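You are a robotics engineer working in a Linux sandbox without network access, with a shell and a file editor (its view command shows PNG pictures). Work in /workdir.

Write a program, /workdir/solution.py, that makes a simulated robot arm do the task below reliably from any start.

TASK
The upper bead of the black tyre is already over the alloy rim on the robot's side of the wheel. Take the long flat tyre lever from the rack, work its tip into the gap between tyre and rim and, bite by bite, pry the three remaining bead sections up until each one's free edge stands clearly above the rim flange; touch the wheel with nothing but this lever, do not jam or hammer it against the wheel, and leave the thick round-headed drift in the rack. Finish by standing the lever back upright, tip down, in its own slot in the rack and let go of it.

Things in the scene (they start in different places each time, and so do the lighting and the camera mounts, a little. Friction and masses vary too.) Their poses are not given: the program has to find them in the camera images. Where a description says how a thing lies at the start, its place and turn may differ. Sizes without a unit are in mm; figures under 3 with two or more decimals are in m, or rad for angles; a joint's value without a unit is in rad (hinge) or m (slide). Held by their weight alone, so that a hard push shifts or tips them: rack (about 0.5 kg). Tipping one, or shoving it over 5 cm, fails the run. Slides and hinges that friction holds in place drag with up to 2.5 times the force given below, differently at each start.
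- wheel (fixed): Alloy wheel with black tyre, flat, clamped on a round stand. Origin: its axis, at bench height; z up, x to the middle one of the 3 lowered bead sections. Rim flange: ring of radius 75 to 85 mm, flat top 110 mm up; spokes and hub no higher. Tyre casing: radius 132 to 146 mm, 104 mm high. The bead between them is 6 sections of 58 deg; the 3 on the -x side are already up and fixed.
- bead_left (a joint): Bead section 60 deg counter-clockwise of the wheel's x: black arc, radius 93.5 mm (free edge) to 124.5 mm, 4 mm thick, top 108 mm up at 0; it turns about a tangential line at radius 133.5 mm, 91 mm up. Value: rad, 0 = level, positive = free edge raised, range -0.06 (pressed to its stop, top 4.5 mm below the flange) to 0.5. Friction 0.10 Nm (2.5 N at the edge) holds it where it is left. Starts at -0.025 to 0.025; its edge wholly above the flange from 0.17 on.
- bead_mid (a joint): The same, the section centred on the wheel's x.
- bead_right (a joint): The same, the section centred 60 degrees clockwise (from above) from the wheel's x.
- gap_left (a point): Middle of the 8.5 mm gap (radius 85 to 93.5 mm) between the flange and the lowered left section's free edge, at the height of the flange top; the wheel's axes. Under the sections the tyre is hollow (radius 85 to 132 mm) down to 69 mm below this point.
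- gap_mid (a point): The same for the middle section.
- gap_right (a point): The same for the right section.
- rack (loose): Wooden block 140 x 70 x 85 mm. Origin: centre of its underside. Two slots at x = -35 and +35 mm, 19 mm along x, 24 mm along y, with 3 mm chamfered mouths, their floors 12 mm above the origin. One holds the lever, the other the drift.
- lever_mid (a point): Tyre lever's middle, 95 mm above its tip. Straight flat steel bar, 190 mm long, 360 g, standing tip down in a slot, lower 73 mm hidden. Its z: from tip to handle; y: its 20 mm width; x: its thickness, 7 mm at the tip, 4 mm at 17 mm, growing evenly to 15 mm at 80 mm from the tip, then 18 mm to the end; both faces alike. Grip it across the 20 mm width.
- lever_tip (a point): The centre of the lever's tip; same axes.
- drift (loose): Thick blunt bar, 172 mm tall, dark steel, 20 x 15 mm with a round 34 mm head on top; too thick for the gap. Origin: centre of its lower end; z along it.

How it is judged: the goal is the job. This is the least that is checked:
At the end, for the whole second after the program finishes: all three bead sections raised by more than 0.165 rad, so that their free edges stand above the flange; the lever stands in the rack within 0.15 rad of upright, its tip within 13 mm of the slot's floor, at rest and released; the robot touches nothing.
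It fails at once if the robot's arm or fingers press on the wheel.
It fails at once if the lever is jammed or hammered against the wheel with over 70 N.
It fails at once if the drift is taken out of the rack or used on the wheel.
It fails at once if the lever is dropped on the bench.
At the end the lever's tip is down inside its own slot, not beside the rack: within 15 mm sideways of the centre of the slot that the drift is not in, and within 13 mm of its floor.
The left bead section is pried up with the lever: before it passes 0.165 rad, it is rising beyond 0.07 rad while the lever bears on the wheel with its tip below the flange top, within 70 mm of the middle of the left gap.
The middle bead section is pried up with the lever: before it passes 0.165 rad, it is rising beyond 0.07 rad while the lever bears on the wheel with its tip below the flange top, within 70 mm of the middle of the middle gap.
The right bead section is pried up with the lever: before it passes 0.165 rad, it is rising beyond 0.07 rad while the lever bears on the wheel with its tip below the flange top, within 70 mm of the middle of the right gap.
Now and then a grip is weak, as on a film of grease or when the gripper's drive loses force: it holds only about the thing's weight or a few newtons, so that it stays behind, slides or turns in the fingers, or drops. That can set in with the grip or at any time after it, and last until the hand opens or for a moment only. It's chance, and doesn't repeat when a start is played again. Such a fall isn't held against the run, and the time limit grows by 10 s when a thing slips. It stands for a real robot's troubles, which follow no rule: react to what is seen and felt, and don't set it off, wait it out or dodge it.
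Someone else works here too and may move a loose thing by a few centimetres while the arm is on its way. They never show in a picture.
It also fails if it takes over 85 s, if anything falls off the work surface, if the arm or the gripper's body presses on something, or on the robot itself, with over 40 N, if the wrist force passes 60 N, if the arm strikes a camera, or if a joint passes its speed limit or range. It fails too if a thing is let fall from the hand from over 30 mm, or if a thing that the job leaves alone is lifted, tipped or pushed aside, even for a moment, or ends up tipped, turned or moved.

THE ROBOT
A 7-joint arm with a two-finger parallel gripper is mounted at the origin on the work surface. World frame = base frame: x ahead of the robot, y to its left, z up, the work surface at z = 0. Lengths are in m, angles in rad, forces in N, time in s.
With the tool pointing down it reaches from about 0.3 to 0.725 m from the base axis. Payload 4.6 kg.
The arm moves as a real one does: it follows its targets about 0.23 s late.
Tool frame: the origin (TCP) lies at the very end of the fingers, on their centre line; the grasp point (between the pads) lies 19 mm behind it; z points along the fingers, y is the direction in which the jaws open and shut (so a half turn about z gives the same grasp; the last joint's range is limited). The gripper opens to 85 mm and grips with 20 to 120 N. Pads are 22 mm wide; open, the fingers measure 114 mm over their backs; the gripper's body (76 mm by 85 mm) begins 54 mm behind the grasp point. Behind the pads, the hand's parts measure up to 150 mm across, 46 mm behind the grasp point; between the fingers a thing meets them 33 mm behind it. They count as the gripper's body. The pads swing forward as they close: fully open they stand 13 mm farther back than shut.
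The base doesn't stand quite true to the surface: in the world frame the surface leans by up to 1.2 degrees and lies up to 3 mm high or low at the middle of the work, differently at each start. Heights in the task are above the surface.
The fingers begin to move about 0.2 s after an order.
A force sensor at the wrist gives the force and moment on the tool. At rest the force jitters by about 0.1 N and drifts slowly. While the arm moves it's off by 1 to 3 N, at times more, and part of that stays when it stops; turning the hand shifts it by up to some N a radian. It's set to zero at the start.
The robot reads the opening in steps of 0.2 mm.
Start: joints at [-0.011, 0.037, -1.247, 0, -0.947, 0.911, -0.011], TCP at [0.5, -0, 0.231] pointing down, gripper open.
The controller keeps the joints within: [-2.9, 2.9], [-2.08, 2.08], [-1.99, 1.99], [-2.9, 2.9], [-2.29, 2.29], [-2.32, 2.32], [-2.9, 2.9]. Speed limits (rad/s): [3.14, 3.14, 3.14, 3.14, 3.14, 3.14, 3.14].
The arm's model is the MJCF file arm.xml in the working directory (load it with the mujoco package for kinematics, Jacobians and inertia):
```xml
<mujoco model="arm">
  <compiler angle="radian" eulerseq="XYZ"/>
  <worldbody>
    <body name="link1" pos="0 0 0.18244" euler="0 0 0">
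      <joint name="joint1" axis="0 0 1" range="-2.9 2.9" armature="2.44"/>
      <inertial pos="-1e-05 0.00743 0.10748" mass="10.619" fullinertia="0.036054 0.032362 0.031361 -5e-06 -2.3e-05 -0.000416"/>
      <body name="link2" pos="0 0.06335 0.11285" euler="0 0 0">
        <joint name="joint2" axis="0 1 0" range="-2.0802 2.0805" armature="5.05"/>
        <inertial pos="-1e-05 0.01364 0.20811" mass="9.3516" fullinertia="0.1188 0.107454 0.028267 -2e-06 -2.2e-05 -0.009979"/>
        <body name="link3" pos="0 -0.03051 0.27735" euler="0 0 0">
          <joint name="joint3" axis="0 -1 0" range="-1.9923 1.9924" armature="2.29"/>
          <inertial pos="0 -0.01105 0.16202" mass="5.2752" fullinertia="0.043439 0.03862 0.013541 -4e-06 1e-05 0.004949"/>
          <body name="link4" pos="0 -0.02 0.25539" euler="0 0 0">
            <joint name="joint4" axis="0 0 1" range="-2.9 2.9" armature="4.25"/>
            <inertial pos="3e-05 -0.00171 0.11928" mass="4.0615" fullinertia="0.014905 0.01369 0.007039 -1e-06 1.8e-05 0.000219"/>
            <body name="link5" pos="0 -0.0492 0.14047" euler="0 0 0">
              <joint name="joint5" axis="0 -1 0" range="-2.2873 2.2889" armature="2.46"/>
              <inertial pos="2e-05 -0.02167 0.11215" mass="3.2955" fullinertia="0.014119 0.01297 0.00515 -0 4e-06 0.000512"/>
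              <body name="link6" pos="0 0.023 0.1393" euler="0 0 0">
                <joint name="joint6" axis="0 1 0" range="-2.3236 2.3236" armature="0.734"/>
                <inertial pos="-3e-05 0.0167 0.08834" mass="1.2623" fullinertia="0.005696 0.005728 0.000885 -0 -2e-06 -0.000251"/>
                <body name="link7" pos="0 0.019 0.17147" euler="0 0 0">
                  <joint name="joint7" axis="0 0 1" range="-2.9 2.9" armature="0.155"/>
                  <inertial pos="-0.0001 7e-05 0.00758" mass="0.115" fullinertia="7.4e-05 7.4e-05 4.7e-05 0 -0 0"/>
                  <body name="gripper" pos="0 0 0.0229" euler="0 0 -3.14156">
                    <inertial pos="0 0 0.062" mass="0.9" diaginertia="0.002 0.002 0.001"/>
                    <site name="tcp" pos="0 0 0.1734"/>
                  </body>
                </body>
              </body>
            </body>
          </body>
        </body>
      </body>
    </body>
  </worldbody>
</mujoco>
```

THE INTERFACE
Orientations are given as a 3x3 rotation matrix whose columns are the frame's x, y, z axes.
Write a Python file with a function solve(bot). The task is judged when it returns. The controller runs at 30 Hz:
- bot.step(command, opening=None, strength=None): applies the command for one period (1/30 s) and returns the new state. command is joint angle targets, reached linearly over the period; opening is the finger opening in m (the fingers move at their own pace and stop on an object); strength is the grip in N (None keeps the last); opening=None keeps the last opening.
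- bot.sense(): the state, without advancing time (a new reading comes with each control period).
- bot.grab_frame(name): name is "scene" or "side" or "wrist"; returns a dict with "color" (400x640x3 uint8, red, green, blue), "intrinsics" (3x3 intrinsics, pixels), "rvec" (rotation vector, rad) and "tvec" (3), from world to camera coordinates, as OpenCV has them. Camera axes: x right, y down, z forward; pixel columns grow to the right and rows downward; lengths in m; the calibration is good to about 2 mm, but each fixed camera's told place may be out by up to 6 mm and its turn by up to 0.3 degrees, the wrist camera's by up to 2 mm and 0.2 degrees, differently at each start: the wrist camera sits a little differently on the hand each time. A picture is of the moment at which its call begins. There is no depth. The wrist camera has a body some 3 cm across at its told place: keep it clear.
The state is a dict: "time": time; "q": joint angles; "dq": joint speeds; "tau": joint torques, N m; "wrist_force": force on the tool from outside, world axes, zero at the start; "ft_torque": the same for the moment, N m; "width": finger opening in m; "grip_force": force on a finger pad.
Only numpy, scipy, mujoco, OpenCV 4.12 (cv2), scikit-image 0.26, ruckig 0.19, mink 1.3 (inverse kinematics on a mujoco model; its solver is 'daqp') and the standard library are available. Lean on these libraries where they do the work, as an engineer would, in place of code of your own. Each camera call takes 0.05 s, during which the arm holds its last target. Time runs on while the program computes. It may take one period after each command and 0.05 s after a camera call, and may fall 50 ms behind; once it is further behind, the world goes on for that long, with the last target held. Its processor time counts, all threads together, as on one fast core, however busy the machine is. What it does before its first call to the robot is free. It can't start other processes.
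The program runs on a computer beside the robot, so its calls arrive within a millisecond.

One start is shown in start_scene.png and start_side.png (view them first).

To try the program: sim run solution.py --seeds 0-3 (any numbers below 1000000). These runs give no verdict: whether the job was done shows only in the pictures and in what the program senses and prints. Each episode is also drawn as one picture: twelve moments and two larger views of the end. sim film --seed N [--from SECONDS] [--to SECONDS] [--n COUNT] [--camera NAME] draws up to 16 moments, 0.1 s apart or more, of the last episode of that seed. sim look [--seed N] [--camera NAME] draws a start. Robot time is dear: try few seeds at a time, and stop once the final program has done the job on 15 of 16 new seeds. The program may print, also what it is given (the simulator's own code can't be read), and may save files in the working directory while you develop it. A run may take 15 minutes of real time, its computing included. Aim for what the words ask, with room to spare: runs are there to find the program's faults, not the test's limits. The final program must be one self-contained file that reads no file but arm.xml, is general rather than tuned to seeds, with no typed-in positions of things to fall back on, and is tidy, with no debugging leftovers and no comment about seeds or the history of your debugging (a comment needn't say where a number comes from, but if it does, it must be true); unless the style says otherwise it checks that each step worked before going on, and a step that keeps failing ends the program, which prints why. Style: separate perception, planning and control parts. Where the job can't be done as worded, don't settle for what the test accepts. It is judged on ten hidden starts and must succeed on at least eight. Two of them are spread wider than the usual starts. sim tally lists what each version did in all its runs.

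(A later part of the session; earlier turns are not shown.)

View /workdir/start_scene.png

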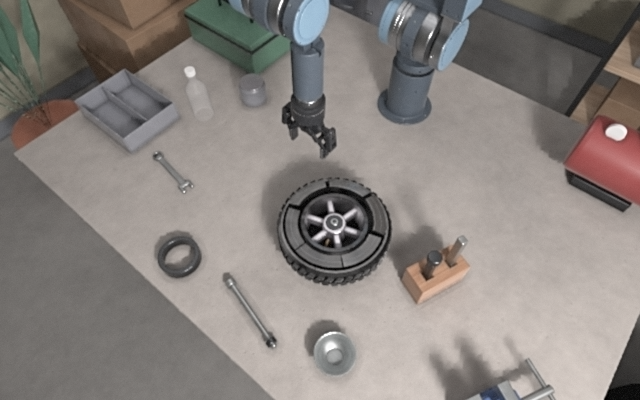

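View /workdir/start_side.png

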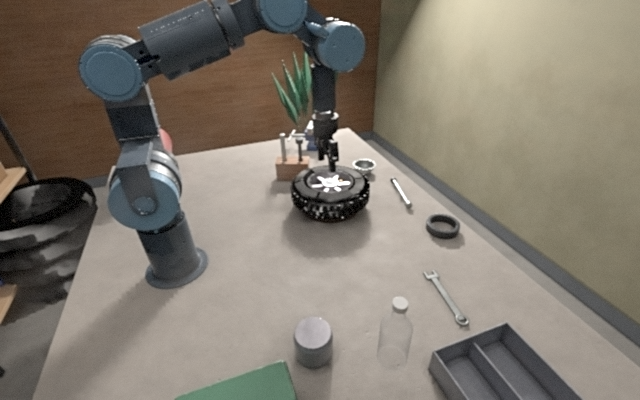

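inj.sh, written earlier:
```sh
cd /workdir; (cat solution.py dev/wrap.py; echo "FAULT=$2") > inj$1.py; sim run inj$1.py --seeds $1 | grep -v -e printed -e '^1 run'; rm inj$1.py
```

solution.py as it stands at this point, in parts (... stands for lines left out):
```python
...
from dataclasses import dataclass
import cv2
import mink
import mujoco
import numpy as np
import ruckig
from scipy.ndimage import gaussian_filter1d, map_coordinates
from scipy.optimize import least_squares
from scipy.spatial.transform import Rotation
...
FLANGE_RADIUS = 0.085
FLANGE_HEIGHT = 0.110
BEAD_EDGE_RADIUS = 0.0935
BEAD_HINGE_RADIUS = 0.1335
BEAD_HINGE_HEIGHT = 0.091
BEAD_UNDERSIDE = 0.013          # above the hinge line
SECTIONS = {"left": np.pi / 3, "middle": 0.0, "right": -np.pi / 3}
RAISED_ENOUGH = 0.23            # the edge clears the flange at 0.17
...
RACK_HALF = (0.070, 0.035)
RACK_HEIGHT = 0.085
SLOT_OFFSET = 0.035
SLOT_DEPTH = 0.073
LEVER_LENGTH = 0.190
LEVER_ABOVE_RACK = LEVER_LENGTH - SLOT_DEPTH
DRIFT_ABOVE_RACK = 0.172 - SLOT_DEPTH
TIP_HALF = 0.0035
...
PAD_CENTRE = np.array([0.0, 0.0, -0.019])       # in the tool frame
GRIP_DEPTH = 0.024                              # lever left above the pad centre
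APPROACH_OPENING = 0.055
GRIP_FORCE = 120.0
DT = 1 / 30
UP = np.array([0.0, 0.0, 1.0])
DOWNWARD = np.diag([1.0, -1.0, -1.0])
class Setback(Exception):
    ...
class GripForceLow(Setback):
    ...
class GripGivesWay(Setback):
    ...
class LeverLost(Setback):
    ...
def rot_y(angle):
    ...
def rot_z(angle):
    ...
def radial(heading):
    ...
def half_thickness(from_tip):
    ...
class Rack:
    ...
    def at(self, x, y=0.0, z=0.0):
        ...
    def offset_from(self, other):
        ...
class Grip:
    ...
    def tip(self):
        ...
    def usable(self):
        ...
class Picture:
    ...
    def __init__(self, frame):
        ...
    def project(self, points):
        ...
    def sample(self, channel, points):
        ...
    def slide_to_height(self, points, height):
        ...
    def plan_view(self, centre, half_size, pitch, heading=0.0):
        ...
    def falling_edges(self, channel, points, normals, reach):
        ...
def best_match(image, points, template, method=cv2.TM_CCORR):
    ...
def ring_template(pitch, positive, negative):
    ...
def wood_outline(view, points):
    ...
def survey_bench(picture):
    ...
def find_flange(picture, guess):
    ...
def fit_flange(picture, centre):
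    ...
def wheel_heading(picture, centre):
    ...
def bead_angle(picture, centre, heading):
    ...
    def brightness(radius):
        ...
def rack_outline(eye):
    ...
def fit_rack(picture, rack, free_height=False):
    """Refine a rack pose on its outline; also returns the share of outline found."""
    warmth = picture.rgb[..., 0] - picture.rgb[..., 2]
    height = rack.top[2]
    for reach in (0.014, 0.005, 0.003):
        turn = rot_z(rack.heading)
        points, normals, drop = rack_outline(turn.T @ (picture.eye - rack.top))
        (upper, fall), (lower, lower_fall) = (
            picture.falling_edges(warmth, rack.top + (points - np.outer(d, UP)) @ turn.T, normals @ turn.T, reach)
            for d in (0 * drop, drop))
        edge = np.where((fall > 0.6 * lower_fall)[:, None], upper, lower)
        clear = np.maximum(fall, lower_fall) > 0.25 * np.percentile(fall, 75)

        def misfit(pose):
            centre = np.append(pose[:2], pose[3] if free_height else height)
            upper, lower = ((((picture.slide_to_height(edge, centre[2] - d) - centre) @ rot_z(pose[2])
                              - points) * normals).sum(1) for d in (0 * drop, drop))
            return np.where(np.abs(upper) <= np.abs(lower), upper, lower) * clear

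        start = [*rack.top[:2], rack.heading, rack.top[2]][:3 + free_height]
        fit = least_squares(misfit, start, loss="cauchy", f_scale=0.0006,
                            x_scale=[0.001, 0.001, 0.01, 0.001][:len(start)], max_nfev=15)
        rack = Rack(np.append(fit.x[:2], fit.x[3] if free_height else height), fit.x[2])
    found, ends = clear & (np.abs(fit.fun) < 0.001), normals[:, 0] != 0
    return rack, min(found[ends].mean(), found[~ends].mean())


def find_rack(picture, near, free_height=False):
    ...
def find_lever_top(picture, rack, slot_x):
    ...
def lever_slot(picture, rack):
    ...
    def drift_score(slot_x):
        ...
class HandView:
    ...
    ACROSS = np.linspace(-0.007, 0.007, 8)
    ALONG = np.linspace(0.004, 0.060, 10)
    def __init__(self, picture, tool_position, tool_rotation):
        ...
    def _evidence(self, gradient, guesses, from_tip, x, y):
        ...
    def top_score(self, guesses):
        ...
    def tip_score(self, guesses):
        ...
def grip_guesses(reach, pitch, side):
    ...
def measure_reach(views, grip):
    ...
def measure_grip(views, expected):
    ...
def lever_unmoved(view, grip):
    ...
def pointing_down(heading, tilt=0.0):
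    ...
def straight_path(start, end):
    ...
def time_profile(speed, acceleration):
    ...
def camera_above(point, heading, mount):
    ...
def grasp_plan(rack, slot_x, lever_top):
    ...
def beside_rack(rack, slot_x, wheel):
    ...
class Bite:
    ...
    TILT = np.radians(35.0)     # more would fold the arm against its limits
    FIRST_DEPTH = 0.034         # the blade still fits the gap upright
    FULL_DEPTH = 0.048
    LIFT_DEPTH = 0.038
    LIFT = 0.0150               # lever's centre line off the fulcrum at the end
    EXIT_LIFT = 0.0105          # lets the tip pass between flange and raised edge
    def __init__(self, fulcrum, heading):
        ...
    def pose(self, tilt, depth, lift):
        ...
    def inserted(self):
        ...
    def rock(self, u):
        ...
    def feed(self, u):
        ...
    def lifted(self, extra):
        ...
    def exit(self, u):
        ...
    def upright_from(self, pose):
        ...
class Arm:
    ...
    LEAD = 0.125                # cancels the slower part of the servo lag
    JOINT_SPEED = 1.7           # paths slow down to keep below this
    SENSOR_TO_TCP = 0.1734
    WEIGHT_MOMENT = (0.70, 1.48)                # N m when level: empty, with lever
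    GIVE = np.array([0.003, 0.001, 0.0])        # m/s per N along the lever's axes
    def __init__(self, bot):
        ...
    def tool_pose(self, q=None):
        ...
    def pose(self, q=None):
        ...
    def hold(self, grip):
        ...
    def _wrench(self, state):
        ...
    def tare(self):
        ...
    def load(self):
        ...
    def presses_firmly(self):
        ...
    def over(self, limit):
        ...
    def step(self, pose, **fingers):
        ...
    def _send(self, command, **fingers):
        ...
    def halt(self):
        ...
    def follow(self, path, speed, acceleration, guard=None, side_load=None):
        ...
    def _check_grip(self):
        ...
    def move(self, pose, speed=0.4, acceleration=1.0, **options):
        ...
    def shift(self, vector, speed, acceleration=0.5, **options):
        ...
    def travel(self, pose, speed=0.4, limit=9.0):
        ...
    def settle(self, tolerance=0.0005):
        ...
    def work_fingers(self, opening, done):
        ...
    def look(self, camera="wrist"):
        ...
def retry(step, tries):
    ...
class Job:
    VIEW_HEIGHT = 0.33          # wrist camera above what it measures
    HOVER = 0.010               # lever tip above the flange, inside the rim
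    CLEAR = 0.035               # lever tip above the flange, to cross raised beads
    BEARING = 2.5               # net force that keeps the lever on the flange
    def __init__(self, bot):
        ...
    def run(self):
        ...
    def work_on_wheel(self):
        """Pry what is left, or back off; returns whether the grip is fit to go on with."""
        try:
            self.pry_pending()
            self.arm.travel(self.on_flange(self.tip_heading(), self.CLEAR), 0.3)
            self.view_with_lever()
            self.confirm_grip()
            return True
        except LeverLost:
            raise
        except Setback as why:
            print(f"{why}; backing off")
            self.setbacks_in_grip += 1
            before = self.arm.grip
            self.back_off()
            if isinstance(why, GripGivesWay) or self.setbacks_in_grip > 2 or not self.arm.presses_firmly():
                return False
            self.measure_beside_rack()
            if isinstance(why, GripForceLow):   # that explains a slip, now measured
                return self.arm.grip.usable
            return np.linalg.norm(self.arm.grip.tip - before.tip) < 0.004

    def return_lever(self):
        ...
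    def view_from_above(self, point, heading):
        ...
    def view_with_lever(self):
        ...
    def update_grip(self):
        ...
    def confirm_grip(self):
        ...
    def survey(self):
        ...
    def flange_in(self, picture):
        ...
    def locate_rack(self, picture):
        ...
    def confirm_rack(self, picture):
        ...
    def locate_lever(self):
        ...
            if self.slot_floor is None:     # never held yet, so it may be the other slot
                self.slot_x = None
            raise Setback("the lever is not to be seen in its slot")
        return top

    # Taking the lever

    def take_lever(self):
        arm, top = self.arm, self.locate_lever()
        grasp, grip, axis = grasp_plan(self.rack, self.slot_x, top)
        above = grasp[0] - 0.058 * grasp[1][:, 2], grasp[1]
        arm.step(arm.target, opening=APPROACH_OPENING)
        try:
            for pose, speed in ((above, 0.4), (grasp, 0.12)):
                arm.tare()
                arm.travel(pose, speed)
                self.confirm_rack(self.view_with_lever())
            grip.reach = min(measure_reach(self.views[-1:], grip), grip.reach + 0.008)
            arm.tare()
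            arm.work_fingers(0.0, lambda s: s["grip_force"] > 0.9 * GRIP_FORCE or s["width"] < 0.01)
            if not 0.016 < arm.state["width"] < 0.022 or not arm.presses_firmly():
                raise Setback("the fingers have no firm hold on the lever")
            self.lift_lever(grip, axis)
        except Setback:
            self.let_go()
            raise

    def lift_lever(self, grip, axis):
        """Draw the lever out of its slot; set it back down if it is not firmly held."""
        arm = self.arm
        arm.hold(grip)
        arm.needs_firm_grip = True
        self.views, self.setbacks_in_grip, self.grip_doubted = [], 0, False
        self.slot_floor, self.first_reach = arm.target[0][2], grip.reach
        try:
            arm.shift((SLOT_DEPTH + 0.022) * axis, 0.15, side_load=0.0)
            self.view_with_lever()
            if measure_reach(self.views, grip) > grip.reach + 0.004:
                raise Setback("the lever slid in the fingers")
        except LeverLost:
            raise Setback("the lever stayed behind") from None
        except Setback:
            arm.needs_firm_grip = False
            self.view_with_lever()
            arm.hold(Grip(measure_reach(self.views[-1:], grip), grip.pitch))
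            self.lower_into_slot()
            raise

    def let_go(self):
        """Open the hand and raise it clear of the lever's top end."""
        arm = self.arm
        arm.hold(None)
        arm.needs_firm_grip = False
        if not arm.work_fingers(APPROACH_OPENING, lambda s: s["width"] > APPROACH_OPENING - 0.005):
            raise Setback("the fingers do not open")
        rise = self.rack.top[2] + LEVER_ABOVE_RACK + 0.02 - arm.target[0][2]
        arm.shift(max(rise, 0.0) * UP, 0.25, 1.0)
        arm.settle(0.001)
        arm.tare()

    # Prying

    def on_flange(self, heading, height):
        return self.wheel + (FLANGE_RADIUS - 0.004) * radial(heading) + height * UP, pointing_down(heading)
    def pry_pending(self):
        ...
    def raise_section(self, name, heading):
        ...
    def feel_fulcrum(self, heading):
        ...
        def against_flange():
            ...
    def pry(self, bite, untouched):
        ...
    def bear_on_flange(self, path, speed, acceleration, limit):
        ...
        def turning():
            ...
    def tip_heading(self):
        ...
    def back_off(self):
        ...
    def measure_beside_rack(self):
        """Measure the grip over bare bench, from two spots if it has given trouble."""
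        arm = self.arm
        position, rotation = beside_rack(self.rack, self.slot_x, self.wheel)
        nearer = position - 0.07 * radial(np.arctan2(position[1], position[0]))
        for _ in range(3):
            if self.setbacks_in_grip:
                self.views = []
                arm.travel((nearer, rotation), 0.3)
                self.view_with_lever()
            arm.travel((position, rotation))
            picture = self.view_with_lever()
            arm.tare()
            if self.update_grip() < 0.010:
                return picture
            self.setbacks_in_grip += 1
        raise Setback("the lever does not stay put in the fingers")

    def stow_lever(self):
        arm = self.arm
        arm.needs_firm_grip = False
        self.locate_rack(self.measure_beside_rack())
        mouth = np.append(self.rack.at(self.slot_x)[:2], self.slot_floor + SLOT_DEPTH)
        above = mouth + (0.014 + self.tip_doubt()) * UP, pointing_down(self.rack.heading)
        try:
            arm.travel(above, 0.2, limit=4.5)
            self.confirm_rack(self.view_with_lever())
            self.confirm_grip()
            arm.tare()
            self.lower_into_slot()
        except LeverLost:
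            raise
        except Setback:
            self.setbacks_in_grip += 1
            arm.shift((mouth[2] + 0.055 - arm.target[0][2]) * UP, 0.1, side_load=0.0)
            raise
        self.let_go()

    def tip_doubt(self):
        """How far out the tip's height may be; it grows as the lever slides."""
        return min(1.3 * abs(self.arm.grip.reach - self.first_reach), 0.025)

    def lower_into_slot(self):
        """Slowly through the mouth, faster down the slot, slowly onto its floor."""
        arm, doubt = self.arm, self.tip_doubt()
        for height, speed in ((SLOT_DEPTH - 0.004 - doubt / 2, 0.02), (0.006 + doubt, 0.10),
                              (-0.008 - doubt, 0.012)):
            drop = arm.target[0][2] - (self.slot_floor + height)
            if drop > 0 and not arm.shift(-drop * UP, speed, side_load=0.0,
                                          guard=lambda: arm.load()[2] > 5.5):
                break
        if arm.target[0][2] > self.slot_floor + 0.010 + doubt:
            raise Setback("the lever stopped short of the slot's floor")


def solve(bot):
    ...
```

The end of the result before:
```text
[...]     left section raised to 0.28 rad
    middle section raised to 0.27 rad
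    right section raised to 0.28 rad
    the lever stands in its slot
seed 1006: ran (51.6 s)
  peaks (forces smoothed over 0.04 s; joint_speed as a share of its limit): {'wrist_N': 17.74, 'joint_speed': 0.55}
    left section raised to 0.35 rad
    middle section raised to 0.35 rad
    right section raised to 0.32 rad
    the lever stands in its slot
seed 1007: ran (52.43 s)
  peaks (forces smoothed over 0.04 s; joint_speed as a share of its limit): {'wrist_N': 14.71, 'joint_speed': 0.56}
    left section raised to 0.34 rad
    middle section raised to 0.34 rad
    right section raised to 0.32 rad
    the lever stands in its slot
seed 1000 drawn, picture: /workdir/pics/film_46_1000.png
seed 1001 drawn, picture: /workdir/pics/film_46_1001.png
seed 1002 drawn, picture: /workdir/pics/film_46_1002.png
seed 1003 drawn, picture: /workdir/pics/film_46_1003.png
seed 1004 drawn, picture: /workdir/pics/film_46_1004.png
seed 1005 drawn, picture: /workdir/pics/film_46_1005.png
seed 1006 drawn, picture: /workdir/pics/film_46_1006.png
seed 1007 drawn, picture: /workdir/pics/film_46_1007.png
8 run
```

```bash
cd /workdir; sim film --seed 1001 --from 5.2 --to 9.7 --n 16 --camera wrist
```

```text
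picture: /workdir/pics/part_0_1001.png
```

View /workdir/pics/part_0_1001.png

View /workdir/pics/film_46_1001.png

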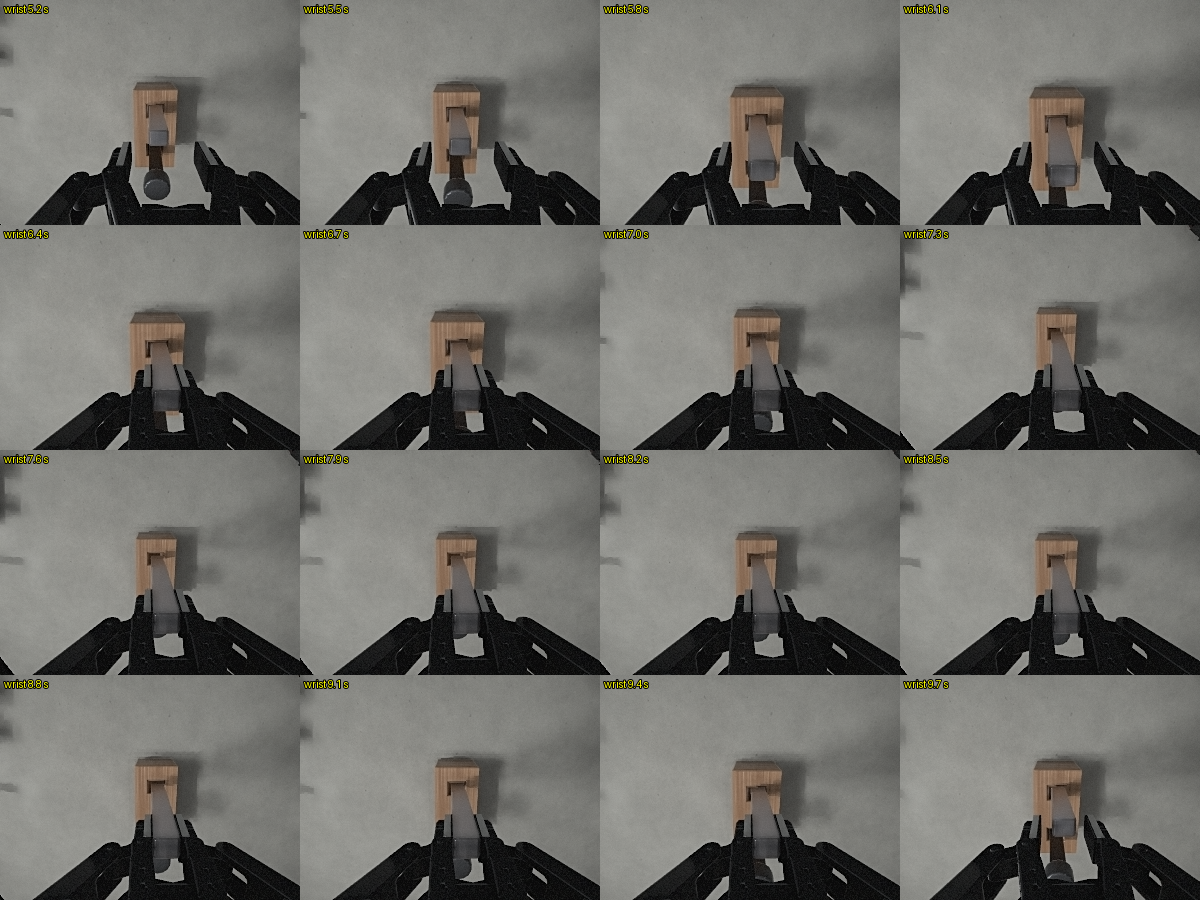

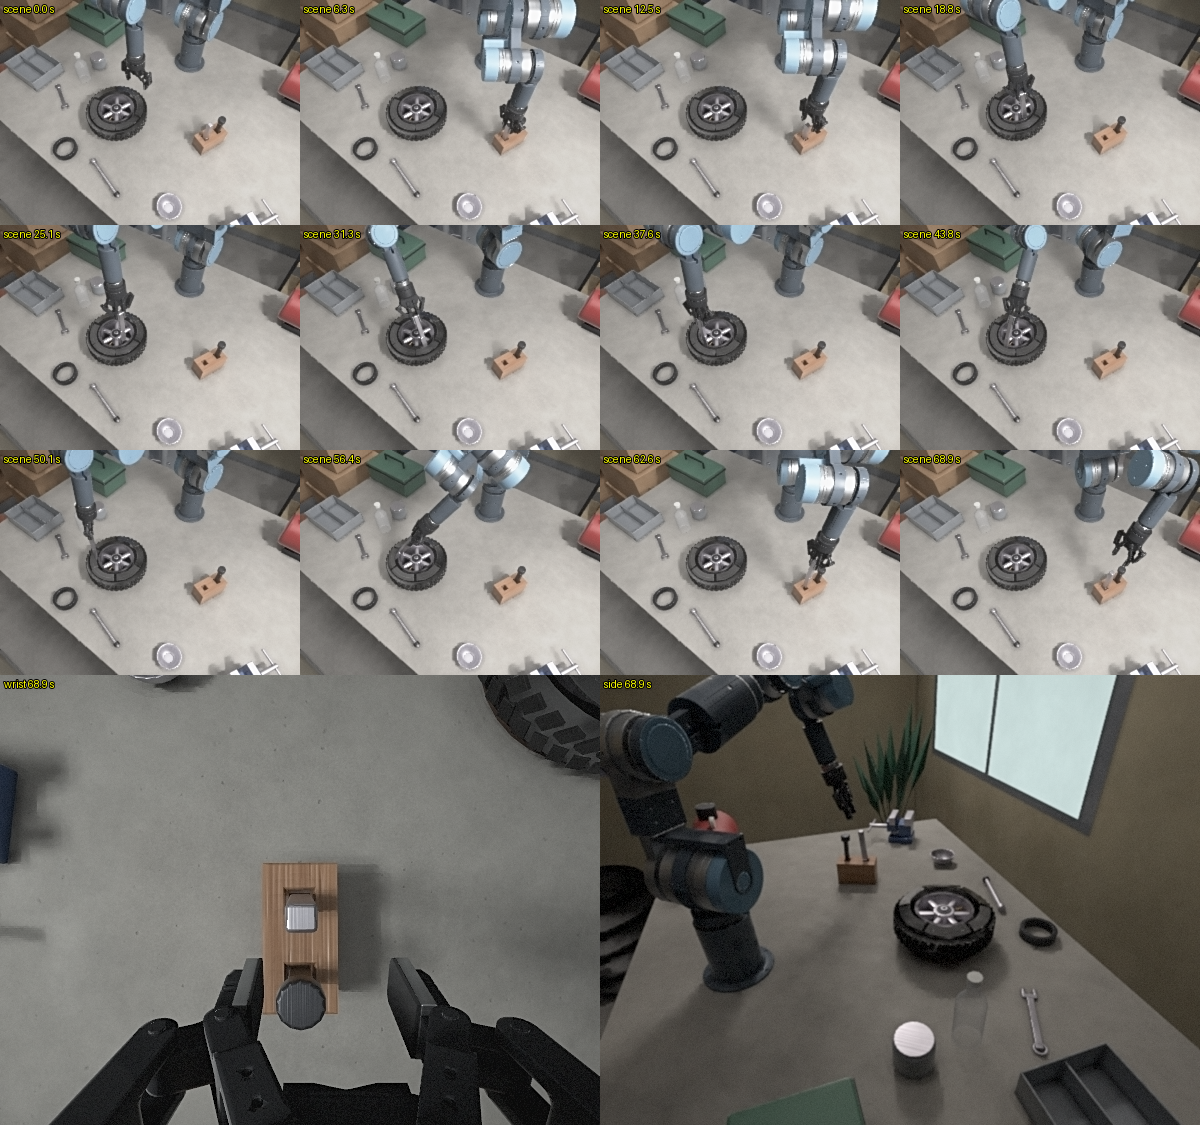

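```bash
cd /workdir; (cat solution.py dev/wrap.py; echo "
def _stop(s): raise Setback('probe over')
Job.work_on_wheel=_stop
_mr=measure_reach
def measure_reach(v,g):
    r=_mr(v,g); print('reach %.1f from %.1f'%(r*1e3,g.reach*1e3), v[-1].top_score(grip_guesses(np.arange(.155,.18,.001),g.pitch,0)).round(1)); return r
") > inj.py; sim run inj.py --seeds 1001; rm inj.py
```

```text
seed 1001: ran (8.87 s)
  peaks (forces smoothed over 0.04 s; joint_speed as a share of its limit): {'wrist_N': 5.04, 'joint_speed': 0.38}
  printed:
    1.3   wheel [ 0.5817 -0.0669  0.1065] 0.17 rack [0.4199 0.3817]
    5.9 reach 168.5 from 166.0 [0.3 0.4 0.5 0.2 0.3 0.2 0.4 0.2 0.2 0.7 0.5 0.4 0.3 0.8 0.9 0.4 0.7 0.6 0.4 0.2 0.2 0.2 0.2 0.2 0.2]
    7.5 reach 168.2 from 168.5 [0.1 0.2 0.3 0.2 0.3 0.2 0.2 0.3 0.7 0.2 0.1 0.5 0.5 1.2 1.  0.6 0.7 0.5 0.2 0.2 0.2 0.2 0.3 0.2 0.3]
    7.5 stopped: probe over
    7.5 dev/runs/7253437.pkl given []
seed 1001 drawn, picture: /workdir/pics/film_47_1001.png
1 run
```

```bash
cd /workdir; python - <<'E'
s=open('solution.py').read()
def rep(a,b,n=1):
    global s
    assert s.count(a)==n,(s.count(a),a); s=s.replace(a,b)
rep("grip.reach = min(measure_reach(self.views[-1:], grip), grip.reach + 0.008)","grip.reach += np.clip(measure_reach(self.views[-1:], grip) - grip.reach, 0.0, 0.008)")
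a=s.index("    def take_lever(self):"); b=s.index("    def let_go")
s=s[:a]+'''    def take_lever(self):
        arm, top = self.arm, self.locate_lever()
        grasp, grip, axis = grasp_plan(self.rack, self.slot_x, top)
        above = grasp[0] - 0.058 * grasp[1][:, 2], grasp[1]
        arm.step(arm.target, opening=APPROACH_OPENING)
        try:
            for pose, speed in ((above, 0.4), (grasp, 0.12)):
                arm.tare()
                arm.travel(pose, speed)
                self.confirm_rack(self.view_with_lever())
            grip.reach += np.clip(measure_reach(self.views[-1:], grip) - grip.reach, 0.0, 0.008)
            arm.tare()
            arm.work_fingers(0.0, lambda s: s["grip_force"] > 0.9 * GRIP_FORCE or s["width"] < 0.01)
            if not 0.016 < arm.state["width"] < 0.022 or not arm.presses_firmly():
                raise Setback("the fingers have no firm hold on the lever")
        except Setback:
            self.let_go()
            raise
        self.lift_lever(grip, axis)

    def lift_lever(self, grip, axis):
        """Draw the lever out of its slot; set it back down if it is not firmly held."""
        arm = self.arm
        arm.hold(grip)
        arm.needs_firm_grip = True
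        self.views, self.setbacks_in_grip, self.grip_doubted = [], 0, False
        self.slot_floor, self.first_reach = arm.target[0][2], grip.reach
        try:
            arm.shift((SLOT_DEPTH + 0.022) * axis, 0.15, side_load=0.0)
            self.view_with_lever()
            if measure_reach(self.views, grip) > grip.reach + 0.004:
                raise Setback("the lever slid in the fingers")
        except Setback as why:
            self.set_back_down(axis)
            raise Setback(str(why)) from None

    def set_back_down(self, axis):
        """Undo a lift the way it came, or failing that by the ordinary way in."""
        arm = self.arm
        arm.needs_firm_grip = False
        try:
            self.view_with_lever()
            arm.hold(Grip(max(measure_reach(self.views[-1:], arm.grip), arm.grip.reach), arm.grip.pitch))
            self.lower_into_slot(axis)
        except LeverLost:
            pass                # it has stayed behind in the slot
        except Setback:
            self.rise_from_slot()
            return self.return_lever()
        self.let_go()

'''+s[b:]
rep('''            self.setbacks_in_grip += 1
            arm.shift((mouth[2] + 0.055 - arm.target[0][2]) * UP, 0.1, side_load=0.0)
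            raise
        self.let_go()
''','''            self.rise_from_slot()
            raise
        self.let_go()

    def rise_from_slot(self):
        self.setbacks_in_grip += 1
        self.arm.shift((self.slot_floor + SLOT_DEPTH + 0.05 - self.arm.target[0][2]) * UP, 0.1, side_load=0.0)
''')
rep("            self.lower_into_slot()\n","            self.lower_into_slot(UP)\n")
a=s.index("    def lower_into_slot"); b=s.index("def solve")
s=s[:a]+'''    def lower_into_slot(self, axis):
        """Slowly through the mouth, faster down the slot, slowly onto its floor."""
        arm, doubt = self.arm, self.tip_doubt()

        def lower_to(height, speed, limit):
            drop = max(arm.target[0][2] - (self.slot_floor + height), 0.0)
            return arm.shift(-drop * axis, speed, side_load=0.0, guard=lambda: arm.load()[2] > limit)

        if lower_to(SLOT_DEPTH - 0.004 - doubt / 2, 0.02, 6.0):
            lower_to(0.006 + doubt, 0.10, 9.0)
            lower_to(-0.008 - doubt, 0.012, 6.0)
        if arm.target[0][2] > self.slot_floor + 0.010 + doubt:
            raise Setback("the lever stopped short of the slot's floor")


'''+s[b:]
rep('''        (upper, fall), (lower, lower_fall) = (
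            picture.falling_edges(warmth, rack.top + (points - np.outer(d, UP)) @ turn.T, normals @ turn.T, reach)
            for d in (0 * drop, drop))
        edge = np.where((fall > 0.6 * lower_fall)[:, None], upper, lower)
''','''        rim, outward = rack.top + points @ turn.T, normals @ turn.T
        upper, fall = picture.falling_edges(warmth, rim, outward, reach)
        lower, lower_fall = picture.falling_edges(warmth, rim - np.outer(drop, UP), outward, reach)
        edge = np.where((fall > 0.6 * lower_fall)[:, None], upper, lower)
''')
rep('''            upper, lower = ((((picture.slide_to_height(edge, centre[2] - d) - centre) @ rot_z(pose[2])
                              - points) * normals).sum(1) for d in (0 * drop, drop))
            return np.where(np.abs(upper) <= np.abs(lower), upper, lower) * clear
''','''            local = [(picture.slide_to_height(edge, z) - centre) @ rot_z(pose[2])
                     for z in (centre[2], centre[2] - drop)]
            as_upper, as_lower = ((np.array(local) - points) * normals).sum(2)
            return np.where(np.abs(as_upper) <= np.abs(as_lower), as_upper, as_lower) * clear
''')
open('solution.py','w').write(s)
E
awk 'length>110' solution.py; sh inj.sh 1001 "('drive','lift_lever',1,0.85)"
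```

```text
seed 1001: ran (60.03 s)
  peaks (forces smoothed over 0.04 s; joint_speed as a share of its limit): {'wrist_N': 15.28, 'joint_speed': 0.59}
    1.3   wheel [ 0.5817 -0.0669  0.1065] 0.17 rack [0.4199 0.3817]
    11.7 the fingers have lost force; trying again
    18.6   grip 167.9 -0.060 1.0 (was 168.2 -0.063) n=3
    21.9   fulcrum r 86.3 dz -0.8
    28.6 left section raised to 0.34 rad
    33.0   fulcrum r 86.0 dz -2.2
    39.2 middle section raised to 0.31 rad
    43.8   fulcrum r 85.6 dz -2.5
    50.1 right section raised to 0.29 rad
    53.1   grip 167.9 -0.062 1.0 (was 167.9 -0.060) n=3
    58.7 the lever stands in its slot
    58.7 dev/runs/7372709.pkl given [0.5, 0.7, 0.8, 0.7, 1.3, 0.4]
seed 1001 drawn, picture: /workdir/pics/film_48_1001.png
```

```bash
cd /workdir; md5sum solution.py; sim run solution.py --seeds 2000-2007 | grep -v -e printed -e drawn;  sim run solution.py --seeds 2008-2015 | grep -v -e printed -e drawn; ls pics | grep _20[01][0-9]
```

```text
43c0184b6fe804e578a1d88e5ea0599c  solution.py
seed 2000: ran (53.75 s)
  peaks (forces smoothed over 0.04 s; joint_speed as a share of its limit): {'wrist_N': 16.55, 'joint_speed': 0.58}
    the fingers have lost force; trying again
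    left section raised to 0.33 rad
    middle section raised to 0.30 rad
    right section raised to 0.30 rad
    the rack's outline is unclear; trying again
    the rack's outline is unclear; trying again
    the rack's outline is unclear; trying again
    stopped: the rack's outline is unclear
seed 2001: ran (52.7 s)
  peaks (forces smoothed over 0.04 s; joint_speed as a share of its limit): {'wrist_N': 18.03, 'joint_speed': 0.6}
    left section raised to 0.30 rad
    middle section raised to 0.31 rad
    right section raised to 0.30 rad
    the lever stands in its slot
seed 2002: ran (51.7 s)
  peaks (forces smoothed over 0.04 s; joint_speed as a share of its limit): {'wrist_N': 19.98, 'joint_speed': 0.55}
    left section raised to 0.30 rad
    middle section raised to 0.32 rad
    right section raised to 0.31 rad
    the lever stands in its slot
seed 2003: ran (48.3 s)
  peaks (forces smoothed over 0.04 s; joint_speed as a share of its limit): {'wrist_N': 21.24, 'joint_speed': 0.56}
    left section raised to 0.26 rad
    middle section raised to 0.33 rad
    right section raised to 0.33 rad
    the lever stands in its slot
seed 2004: ran (52.4 s)
  peaks (forces smoothed over 0.04 s; joint_speed as a share of its limit): {'wrist_N': 18.61, 'joint_speed': 0.6}
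    left section raised to 0.34 rad
    middle section raised to 0.33 rad
    right section raised to 0.32 rad
    the lever stands in its slot
seed 2005: ran (51.87 s)
  peaks (forces smoothed over 0.04 s; joint_speed as a share of its limit): {'wrist_N': 14.7, 'joint_speed': 0.61}
    left section raised to 0.35 rad
    middle section raised to 0.30 rad
    right section raised to 0.34 rad
    the lever stands in its slot
seed 2006: ran (50.27 s)
  peaks (forces smoothed over 0.04 s; joint_speed as a share of its limit): {'wrist_N': 17.3, 'joint_speed': 0.59}
    left section raised to 0.33 rad
    middle section raised to 0.35 rad
    right section raised to 0.30 rad
    the lever stands in its slot
seed 2007: ran (52.13 s)
  peaks (forces smoothed over 0.04 s; joint_speed as a share of its limit): {'wrist_N': 21.24, 'joint_speed': 0.6}
    left section raised to 0.35 rad
    middle section raised to 0.27 rad
    right section raised to 0.31 rad
    the lever stands in its slot
8 run
seed 2008: ran (84.1 s)
  peaks (forces smoothed over 0.04 s; joint_speed as a share of its limit): {'wrist_N': 18.31, 'joint_speed': 0.56}
    left section raised to 0.28 rad
    the tip does not bear against the flange; backing off
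    the lever stopped short of the slot's floor; trying again
    the lever stopped short of the slot's floor; trying again
    the lever stopped short of the slot's floor; trying again
    middle section raised to 0.34 rad
    right section raised to 0.30 rad
    the lever stands in its slot
seed 2009: ran (51.6 s)
  peaks (forces smoothed over 0.04 s; joint_speed as a share of its limit): {'wrist_N': 18.78, 'joint_speed': 0.56}
    left section raised to 0.31 rad
    middle section raised to 0.26 rad
    right section raised to 0.28 rad
    the lever stands in its slot
seed 2010: ran (52.4 s)
  peaks (forces smoothed over 0.04 s; joint_speed as a share of its limit): {'wrist_N': 18.8, 'joint_speed': 0.57}
    left section raised to 0.35 rad
    middle section raised to 0.27 rad
    right section raised to 0.36 rad
    the lever stands in its slot
seed 2011: ran (51.17 s)
  peaks (forces smoothed over 0.04 s; joint_speed as a share of its limit): {'wrist_N': 16.48, 'joint_speed': 0.56}
    left section raised to 0.32 rad
    middle section raised to 0.33 rad
    right section raised to 0.31 rad
    the lever stands in its slot
seed 2012: ran (51.13 s)
  peaks (forces smoothed over 0.04 s; joint_speed as a share of its limit): {'wrist_N': 15.85, 'joint_speed': 0.56}
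    left section raised to 0.32 rad
    middle section raised to 0.34 rad
    right section raised to 0.33 rad
    the lever stands in its slot
seed 2013: ran (51.53 s)
  peaks (forces smoothed over 0.04 s; joint_speed as a share of its limit): {'wrist_N': 12.97, 'joint_speed': 0.56}
    left section raised to 0.31 rad
    middle section raised to 0.36 rad
    right section raised to 0.31 rad
    the lever stands in its slot
seed 2014: ran (49.87 s)
  peaks (forces smoothed over 0.04 s; joint_speed as a share of its limit): {'wrist_N': 13.68, 'joint_speed': 0.56}
    left section raised to 0.34 rad
    middle section raised to 0.37 rad
    right section raised to 0.34 rad
    the lever stands in its slot
seed 2015: ran (54.35 s)
  peaks (forces smoothed over 0.04 s; joint_speed as a share of its limit): {'wrist_N': 14.42, 'joint_speed': 0.59}
    left section raised to 0.31 rad
    middle section raised to 0.31 rad
    right section raised to 0.33 rad
    the lever stopped short of the slot's floor; trying again
    the lever stands in its slot
8 run
film_56_2000.png
film_56_2001.png
film_56_2002.png
film_56_2003.png
film_56_2004.png
film_56_2005.png
film_56_2006.png
film_56_2007.png
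film_64_2008.png
film_64_2009.png
film_64_2010.png
film_64_2011.png
film_64_2012.png
film_64_2013.png
film_64_2014.png
film_64_2015.png
```

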